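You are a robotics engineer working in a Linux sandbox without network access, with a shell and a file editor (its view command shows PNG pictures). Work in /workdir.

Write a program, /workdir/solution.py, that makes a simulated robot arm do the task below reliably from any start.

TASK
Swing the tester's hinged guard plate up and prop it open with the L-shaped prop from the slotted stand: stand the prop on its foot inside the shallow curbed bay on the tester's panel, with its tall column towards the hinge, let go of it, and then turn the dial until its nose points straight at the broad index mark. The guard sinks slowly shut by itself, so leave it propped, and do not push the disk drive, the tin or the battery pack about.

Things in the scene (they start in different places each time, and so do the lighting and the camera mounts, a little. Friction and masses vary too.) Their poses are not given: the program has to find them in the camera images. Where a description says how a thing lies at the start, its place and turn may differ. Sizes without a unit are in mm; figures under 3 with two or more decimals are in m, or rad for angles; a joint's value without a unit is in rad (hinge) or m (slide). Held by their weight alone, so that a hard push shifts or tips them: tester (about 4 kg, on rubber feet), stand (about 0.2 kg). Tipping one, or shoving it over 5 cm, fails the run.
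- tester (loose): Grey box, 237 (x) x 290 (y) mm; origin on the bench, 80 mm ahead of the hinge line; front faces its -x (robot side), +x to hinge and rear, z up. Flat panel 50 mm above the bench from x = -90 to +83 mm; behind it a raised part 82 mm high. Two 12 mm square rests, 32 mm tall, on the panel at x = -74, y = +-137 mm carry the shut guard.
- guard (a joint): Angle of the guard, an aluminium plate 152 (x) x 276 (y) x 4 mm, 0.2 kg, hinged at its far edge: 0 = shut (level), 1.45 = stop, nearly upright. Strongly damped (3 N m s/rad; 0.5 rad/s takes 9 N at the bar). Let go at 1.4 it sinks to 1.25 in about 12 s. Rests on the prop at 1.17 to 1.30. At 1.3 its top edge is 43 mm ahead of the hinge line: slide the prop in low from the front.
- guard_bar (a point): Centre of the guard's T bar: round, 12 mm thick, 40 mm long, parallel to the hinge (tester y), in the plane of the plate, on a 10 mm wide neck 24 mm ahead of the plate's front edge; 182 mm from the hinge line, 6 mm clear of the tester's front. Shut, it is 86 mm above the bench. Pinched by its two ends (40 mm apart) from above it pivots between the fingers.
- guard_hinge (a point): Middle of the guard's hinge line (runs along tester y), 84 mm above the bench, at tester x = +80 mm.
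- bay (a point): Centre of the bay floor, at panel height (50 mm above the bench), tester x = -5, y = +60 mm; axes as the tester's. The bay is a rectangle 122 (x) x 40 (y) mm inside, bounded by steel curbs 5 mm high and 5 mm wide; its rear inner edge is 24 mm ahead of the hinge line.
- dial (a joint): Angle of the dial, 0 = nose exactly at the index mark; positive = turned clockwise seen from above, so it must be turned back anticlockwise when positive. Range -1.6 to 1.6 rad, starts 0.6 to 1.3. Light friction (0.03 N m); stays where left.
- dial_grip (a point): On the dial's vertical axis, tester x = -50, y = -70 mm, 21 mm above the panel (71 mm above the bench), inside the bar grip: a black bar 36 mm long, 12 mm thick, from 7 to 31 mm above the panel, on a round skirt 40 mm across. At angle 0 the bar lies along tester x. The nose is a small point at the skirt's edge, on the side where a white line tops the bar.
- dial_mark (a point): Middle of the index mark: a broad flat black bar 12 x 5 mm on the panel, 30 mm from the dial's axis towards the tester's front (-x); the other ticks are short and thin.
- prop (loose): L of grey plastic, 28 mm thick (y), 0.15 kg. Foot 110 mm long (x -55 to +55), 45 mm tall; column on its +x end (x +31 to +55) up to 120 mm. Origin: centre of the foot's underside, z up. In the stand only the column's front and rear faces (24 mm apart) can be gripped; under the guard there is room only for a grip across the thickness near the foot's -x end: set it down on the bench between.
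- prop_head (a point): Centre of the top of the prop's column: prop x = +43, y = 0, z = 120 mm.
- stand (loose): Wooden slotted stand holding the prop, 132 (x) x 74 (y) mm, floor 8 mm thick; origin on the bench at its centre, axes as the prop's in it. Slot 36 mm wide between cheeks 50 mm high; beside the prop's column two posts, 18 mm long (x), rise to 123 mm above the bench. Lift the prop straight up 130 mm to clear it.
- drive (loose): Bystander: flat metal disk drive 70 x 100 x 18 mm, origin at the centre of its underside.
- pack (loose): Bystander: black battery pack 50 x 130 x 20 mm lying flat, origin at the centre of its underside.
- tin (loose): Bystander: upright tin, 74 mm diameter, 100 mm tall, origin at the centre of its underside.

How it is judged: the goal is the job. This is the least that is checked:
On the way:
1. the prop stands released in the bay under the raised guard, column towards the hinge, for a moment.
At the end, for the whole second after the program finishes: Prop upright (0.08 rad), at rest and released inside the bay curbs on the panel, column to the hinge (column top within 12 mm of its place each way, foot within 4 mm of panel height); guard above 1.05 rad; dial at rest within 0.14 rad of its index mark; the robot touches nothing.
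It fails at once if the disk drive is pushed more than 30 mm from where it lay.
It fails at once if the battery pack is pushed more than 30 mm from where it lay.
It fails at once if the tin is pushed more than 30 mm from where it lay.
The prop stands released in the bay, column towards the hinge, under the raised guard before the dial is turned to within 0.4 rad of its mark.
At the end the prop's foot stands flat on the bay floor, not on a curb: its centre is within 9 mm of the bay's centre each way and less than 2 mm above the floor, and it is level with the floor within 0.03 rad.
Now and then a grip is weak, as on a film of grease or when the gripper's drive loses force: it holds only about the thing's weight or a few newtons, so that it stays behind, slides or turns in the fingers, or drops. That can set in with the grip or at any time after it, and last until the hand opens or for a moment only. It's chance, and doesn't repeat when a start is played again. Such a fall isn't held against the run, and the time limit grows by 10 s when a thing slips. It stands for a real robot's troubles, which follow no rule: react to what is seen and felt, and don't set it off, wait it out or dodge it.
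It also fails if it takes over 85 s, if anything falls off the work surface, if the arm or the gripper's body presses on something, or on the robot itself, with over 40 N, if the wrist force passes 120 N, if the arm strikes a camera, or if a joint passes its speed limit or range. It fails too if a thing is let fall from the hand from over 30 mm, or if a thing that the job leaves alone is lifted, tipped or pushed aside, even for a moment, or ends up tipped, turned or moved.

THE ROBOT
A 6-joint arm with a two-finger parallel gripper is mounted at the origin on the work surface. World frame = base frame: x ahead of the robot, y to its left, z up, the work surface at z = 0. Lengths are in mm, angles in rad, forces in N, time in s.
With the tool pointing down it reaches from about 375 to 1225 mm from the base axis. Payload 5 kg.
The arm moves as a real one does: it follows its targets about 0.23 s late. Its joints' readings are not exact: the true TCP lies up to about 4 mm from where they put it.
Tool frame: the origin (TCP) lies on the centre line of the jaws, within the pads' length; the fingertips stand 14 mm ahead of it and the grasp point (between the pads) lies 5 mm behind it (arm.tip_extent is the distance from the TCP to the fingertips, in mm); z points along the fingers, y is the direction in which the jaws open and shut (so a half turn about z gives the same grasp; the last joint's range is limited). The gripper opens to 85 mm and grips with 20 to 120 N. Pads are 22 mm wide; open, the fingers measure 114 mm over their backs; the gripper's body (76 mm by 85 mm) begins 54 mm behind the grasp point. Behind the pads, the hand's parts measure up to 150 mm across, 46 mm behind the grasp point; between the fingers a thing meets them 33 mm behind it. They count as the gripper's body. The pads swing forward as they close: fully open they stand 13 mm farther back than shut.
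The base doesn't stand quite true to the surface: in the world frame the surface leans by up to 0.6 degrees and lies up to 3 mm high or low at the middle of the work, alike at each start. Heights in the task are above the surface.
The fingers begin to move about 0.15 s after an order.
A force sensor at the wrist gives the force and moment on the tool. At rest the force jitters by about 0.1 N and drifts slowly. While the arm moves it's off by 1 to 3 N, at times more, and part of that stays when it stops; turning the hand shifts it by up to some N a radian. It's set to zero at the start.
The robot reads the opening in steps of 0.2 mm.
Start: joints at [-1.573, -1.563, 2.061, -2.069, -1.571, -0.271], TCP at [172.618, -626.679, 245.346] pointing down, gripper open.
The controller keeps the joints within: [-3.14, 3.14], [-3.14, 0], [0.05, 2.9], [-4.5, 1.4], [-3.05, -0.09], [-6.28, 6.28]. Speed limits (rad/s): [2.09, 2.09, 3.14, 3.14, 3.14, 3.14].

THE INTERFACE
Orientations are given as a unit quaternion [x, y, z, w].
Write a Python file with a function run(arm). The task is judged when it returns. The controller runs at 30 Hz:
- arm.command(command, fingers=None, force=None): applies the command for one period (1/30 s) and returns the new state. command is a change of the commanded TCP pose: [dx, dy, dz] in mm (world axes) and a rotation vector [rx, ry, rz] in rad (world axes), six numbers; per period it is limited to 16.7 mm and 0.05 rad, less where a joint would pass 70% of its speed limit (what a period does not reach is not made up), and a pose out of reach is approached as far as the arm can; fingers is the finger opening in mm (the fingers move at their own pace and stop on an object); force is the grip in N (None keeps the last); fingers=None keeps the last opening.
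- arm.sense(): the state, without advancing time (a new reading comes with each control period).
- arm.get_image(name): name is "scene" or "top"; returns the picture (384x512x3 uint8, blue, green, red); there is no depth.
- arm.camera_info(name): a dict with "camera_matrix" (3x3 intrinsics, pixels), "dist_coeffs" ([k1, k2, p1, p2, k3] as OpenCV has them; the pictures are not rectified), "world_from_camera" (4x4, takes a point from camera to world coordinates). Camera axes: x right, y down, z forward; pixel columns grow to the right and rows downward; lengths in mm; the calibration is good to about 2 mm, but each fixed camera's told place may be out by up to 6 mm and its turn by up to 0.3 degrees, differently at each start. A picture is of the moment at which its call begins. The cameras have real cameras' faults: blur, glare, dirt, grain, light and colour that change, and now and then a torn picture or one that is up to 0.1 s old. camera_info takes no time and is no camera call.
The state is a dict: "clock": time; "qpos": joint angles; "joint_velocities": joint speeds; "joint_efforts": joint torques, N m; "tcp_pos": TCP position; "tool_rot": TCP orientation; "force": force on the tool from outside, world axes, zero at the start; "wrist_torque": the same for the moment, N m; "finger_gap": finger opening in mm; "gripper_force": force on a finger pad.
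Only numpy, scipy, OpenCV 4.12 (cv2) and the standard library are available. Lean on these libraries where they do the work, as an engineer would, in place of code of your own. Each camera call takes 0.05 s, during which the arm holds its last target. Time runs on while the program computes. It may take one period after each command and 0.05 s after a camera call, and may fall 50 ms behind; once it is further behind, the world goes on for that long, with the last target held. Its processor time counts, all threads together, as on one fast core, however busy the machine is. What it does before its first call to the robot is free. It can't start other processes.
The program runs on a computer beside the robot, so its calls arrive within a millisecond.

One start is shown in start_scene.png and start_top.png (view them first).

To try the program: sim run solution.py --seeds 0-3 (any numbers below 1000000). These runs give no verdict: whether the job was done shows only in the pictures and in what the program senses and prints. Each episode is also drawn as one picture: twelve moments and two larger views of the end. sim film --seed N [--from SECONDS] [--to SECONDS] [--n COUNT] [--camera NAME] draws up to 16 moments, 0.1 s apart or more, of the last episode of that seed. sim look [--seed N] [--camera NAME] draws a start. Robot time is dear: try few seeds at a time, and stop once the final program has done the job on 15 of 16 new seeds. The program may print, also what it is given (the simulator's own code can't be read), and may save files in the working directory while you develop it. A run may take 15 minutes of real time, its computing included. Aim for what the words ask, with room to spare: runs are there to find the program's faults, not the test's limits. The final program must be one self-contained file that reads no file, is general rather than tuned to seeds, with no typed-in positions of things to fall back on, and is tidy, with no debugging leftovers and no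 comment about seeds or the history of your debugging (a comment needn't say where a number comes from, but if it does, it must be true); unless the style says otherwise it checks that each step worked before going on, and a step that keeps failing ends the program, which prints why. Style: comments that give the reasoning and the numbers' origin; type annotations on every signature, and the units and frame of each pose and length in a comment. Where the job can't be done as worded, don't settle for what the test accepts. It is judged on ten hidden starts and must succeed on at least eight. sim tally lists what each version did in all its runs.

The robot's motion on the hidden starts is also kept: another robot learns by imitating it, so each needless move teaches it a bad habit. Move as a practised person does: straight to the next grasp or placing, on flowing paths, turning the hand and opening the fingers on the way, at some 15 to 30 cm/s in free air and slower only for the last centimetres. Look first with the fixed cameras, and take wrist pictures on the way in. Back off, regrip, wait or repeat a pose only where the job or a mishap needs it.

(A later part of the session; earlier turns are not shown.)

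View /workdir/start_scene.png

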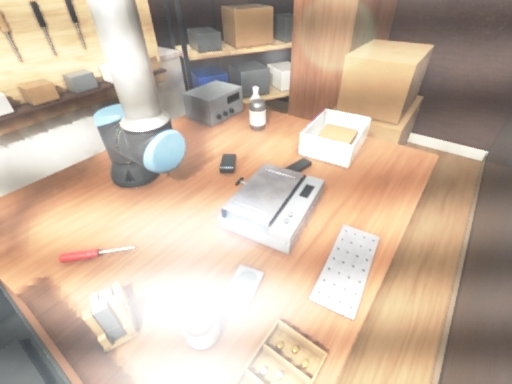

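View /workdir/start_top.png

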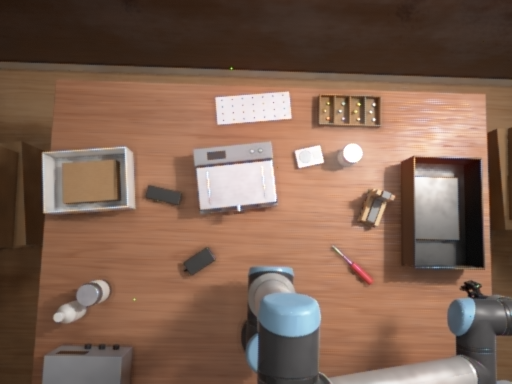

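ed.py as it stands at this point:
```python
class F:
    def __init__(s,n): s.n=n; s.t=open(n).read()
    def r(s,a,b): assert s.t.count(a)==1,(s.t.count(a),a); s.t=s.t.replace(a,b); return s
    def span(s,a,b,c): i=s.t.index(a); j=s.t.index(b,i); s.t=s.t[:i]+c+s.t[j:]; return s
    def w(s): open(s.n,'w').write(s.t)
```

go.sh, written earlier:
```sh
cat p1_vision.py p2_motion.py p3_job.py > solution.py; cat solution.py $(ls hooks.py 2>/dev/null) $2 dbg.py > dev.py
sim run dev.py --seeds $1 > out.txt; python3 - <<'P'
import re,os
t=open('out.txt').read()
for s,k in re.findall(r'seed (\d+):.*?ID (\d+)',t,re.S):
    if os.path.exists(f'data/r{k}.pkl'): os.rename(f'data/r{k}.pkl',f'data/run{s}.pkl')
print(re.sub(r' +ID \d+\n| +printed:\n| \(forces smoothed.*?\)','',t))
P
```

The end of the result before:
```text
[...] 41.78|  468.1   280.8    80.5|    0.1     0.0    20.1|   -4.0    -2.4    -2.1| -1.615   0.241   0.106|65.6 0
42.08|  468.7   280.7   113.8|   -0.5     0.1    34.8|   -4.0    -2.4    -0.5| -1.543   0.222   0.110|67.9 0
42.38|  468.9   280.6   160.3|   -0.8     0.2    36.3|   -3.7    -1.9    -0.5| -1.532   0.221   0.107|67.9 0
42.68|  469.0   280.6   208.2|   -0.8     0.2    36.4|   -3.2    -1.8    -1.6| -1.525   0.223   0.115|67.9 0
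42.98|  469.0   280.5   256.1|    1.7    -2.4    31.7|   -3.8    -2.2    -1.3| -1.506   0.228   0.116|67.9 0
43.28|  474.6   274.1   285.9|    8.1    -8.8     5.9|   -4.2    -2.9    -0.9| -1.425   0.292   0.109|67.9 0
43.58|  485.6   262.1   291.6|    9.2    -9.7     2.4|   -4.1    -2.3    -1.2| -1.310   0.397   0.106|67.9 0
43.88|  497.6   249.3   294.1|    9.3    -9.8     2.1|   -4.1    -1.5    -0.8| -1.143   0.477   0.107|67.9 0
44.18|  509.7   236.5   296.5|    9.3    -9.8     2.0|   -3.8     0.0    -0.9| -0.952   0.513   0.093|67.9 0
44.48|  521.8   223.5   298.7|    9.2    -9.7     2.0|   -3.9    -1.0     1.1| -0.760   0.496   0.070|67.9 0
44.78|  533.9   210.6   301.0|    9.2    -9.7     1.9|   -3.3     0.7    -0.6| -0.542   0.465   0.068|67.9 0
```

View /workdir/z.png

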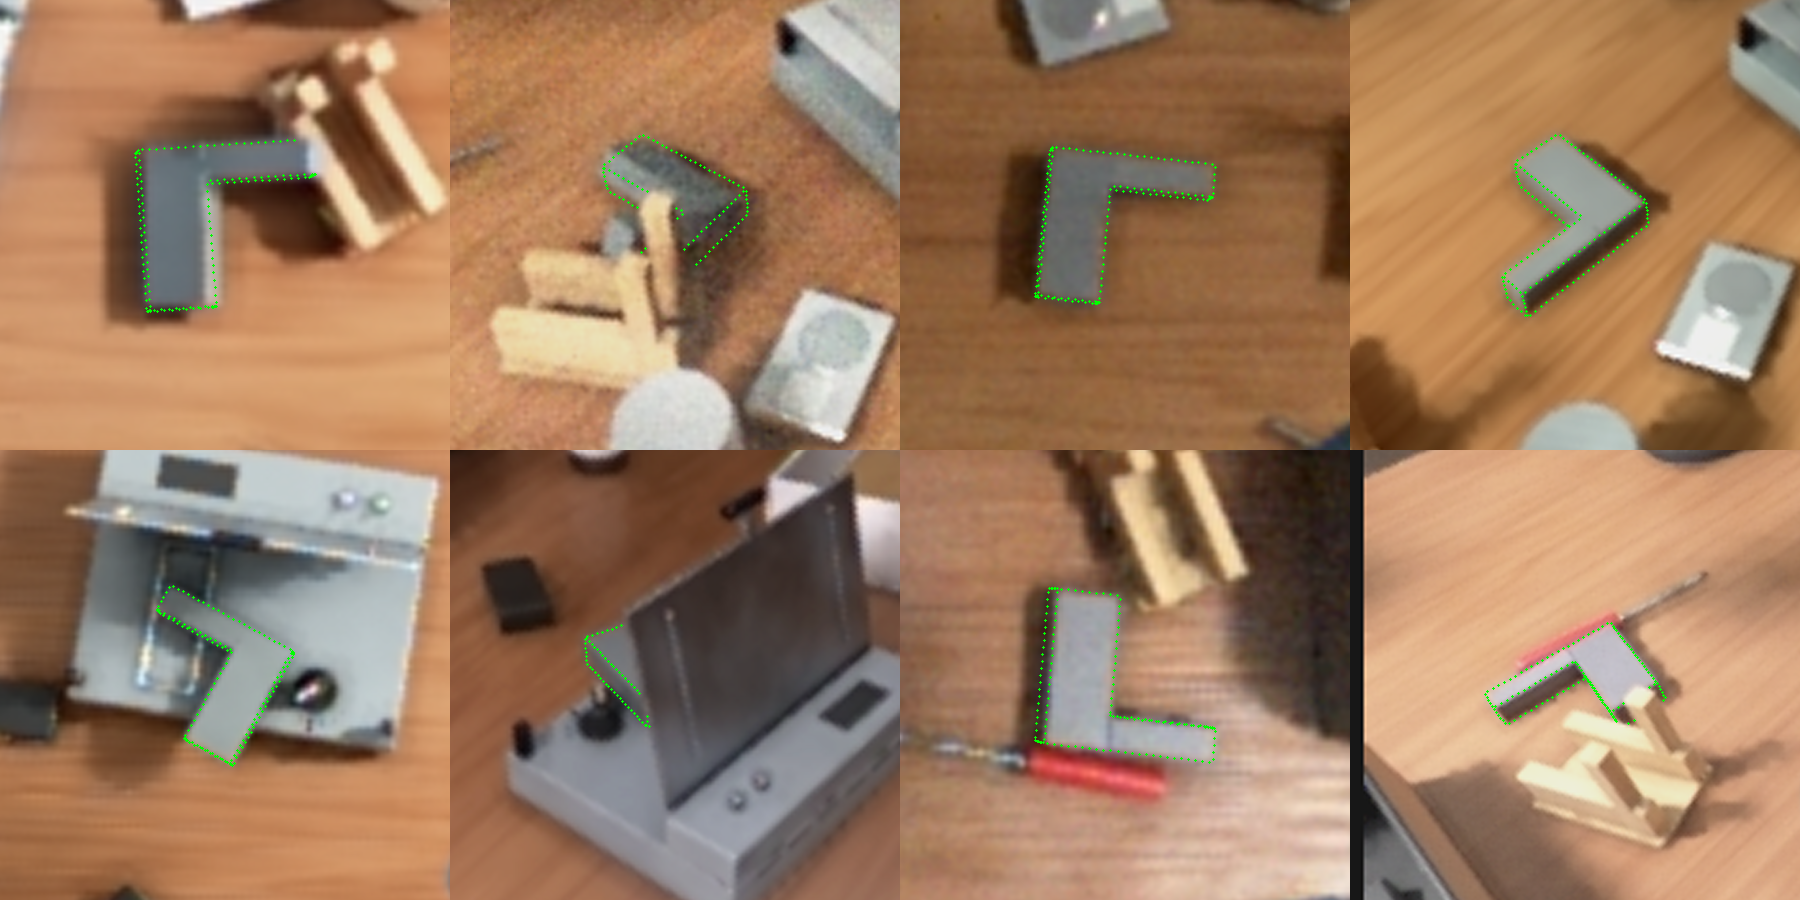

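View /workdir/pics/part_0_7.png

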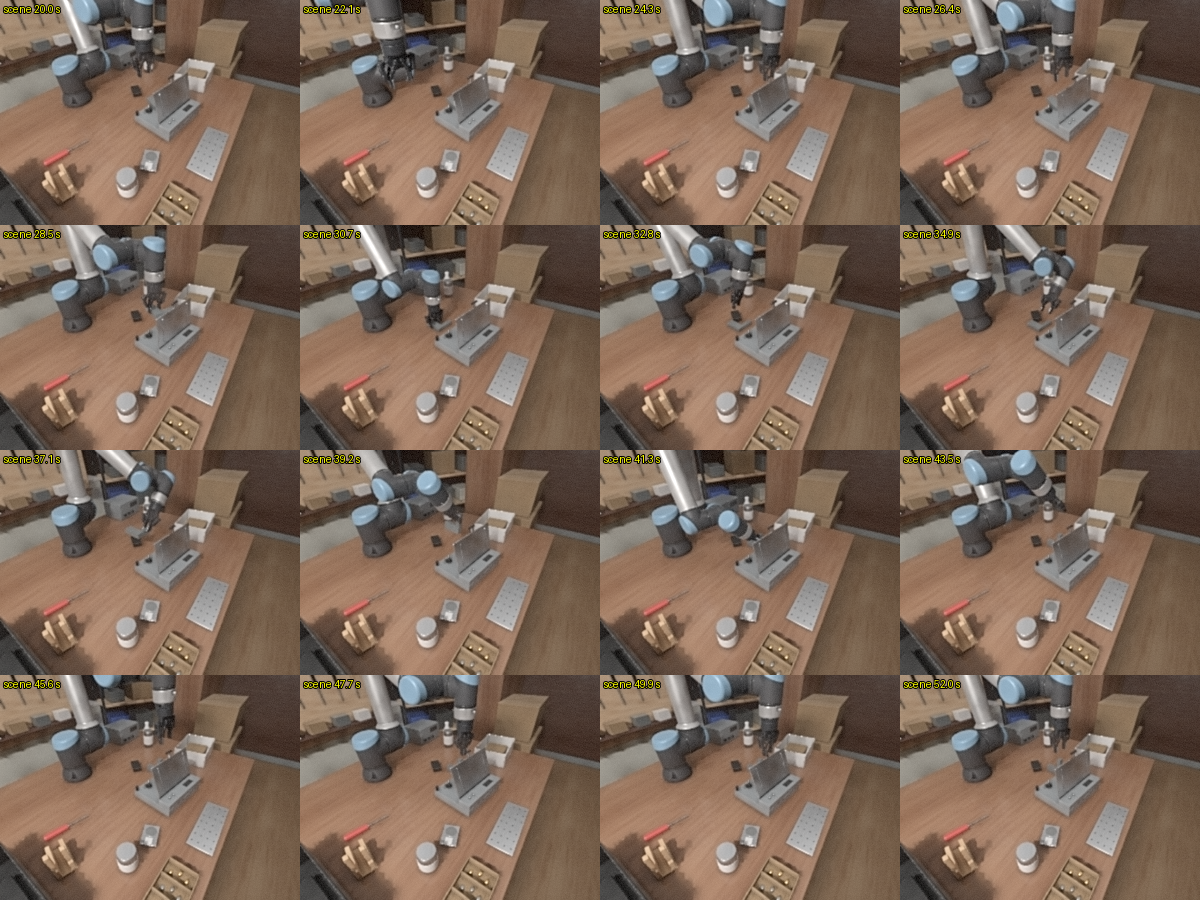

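```bash
cd /workdir; python3 - <<'E'
from ed import F
f=F('p3_job.py')
f.r("GUARD_OPEN = 1.44  # rad, for the hand; the bar trails it by about 0.04, so stays off the stop\n","""GUARD_OPEN = 1.40  # rad; 0.05 short of the stop
TRAIL = 0.03  # share of a swing by which the pictures show the pivoting bar to trail the hand
""")
f.r("        arc = [Via(offset @ self.bar_grasp(a), speed) for a in np.linspace(start, GUARD_OPEN, 15)[1:]]","        end = GUARD_OPEN + TRAIL * (GUARD_OPEN - start)\n        arc = [Via(offset @ self.bar_grasp(a), speed) for a in np.linspace(start, end, 15)[1:]]")
f.r("scene.note_guard(angle() - 0.04)","scene.note_guard(GUARD_OPEN)")
f.r("        scene.look()\n        if scene.confirm_prop():","        scene.look()\n        scene.measure_guard(0.2)\n        if scene.confirm_prop():")
f.r("            scene.measure_guard(0.1)\n","")
f.r("            self.note_guard(float(angles[np.argmax(scores)]))","            angle = float(angles[np.argmax(scores)])\n            self.note_guard(angle if angle > 0.04 else 0.0)  # the reading is good to about 0.03")
f.r("SINK_RATE = 0.053  # rad/s at angle 0, falling with the cosine: 1.4 to 1.25 in 12 s","SINK_RATE = 0.053  # rad/s times the cosine of the guard's angle: 1.4 to 1.25 in 12 s")
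f.w()
f=F('inj.py')
f.r("return p.log[-1]['finger_gap']+5,g","return (_S['plan'][3] if len(_S['plan'])>3 else p.log[-1]['finger_gap']+5),g")
f.t+='''
_p0=Job.seat_prop
def _pp(s):
    global FIT_BIAS
    k=FIT_BIAS
    if _S['plan'][0]=='b': FIT_BIAS=k@shift(*_S['plan'][1:3])
    try: return _p0(s)
    finally: FIT_BIAS=k
Job.seat_prop=_pp
_d0=Hand.comply
def _dd(s,v,*a):
    if not a and _S['plan'][0]=='d' and not _S.get('dd'): _S['dd']=1; s.step(fingers=20)
    return _d0(s,v,*a)
Hand.comply=_dd
_wrap(Hand,'contact_point',lambda s,a,r:apply(np.linalg.inv(_D['job'].scene.tester@BAY),r).round())
'''
f.w()
E
echo "{0:('c',1,1.5),4:('b',-9,0),6:('b',0,9),10:('d',0,0),13:('c',2,0.7,28.3)}" > inj.txt; bash go.sh 0,4,6,10,13 inj.py | grep -v felt
```

```text
seed 0: ran (33.88 s, 3.12 s of it while the program computed)
  peaks: {'wrist_N': 44.74, 'joint_speed': 0.43}
    INJECT [ 516. -140.  245.]
    Trying again: the prop slipped from the fingers
    6.8 measure_guard 0.00
    9.2 find_prop 0.31 (469.1,-86.3,14.0 yaw0.112 up[0. 1. 0.])
    Trying again: the fingers missed the prop
    13.1 measure_guard 0.00
    16.3 find_prop 0.35 (472.4,-84.7,14.0 yaw0.083 up[0. 1. 0.])
    Trying again: the fingers missed the prop
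    19.7 measure_guard 0.00
    22.9 find_prop 0.35 (473.4,-82.8,14.0 yaw0.075 up[0. 1. 0.])
    Trying again: the fingers missed the prop
    26.4 measure_guard 0.00
    29.7 find_prop 0.34 (473.9,-80.6,14.0 yaw0.071 up[0. 1. 0.])
    Stopped: the fingers missed the prop
seed 4: ran (43.78 s, 0.71 s of it while the program computed)
  peaks: {'wrist_N': 28.13, 'joint_speed': 0.29}
    7.4 carry h=0.7 at [481. -75.]
    16.8 measure_guard 1.34
    19.4 carry h=9.1 at [578. 170.]
    Trying again: the prop does not reach the floor of the bay
    25.1 measure_guard 1.23
    32.5 measure_guard 1.39
    35.2 carry h=6.6 at [579. 170.]
    35.2 contact_point [-63.  -3.   5.]
    36.8 carry h=2.0 at [583. 169.]
seed 6: ran (29.77 s, 0.73 s of it while the program computed)
  peaks: {'wrist_N': 45.79, 'joint_speed': 0.3}
    Trying again: the grip went slack
    9.2 carry h=0.6 at [482. -70.]
    18.5 measure_guard 1.34
    21.2 carry h=6.7 at [545. 204.]
    21.3 contact_point [-30.  19.   5.]
    22.8 carry h=2.0 at [545. 200.]
seed 10: ran (28.57 s, 0.71 s of it while the program computed)
  peaks: {'wrist_N': 24.6, 'joint_speed': 0.31}
    6.6 carry h=1.3 at [ 445. -122.]
    15.9 measure_guard 1.34
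    18.9 carry h=2.0 at [553. 123.]
    Trying again: the dial did not follow the fingers
seed 13: ran (37.74 s, 1.21 s of it while the program computed)
  peaks: {'wrist_N': 33.49, 'joint_speed': 0.3}
    7.4 carry h=-3.7 at [482. -20.]
    16.8 measure_guard 1.39
    INJECT [405. -21.  98.]
    Trying again: the prop turned in the fingers
    18.6 measure_guard 1.36
    21.4 find_prop 0.40 (421.1,22.5,0.0 yaw-0.015 up[0. 0. 1.])
    27.9 measure_guard 1.36
    30.8 carry h=1.7 at [537. 242.]
seed 0 drawn, picture: /workdir/pics/film_44_0.png
seed 4 drawn, picture: /workdir/pics/film_44_4.png
seed 6 drawn, picture: /workdir/pics/film_44_6.png
seed 10 drawn, picture: /workdir/pics/film_44_10.png
seed 13 drawn, picture: /workdir/pics/film_44_13.png
5 run
```

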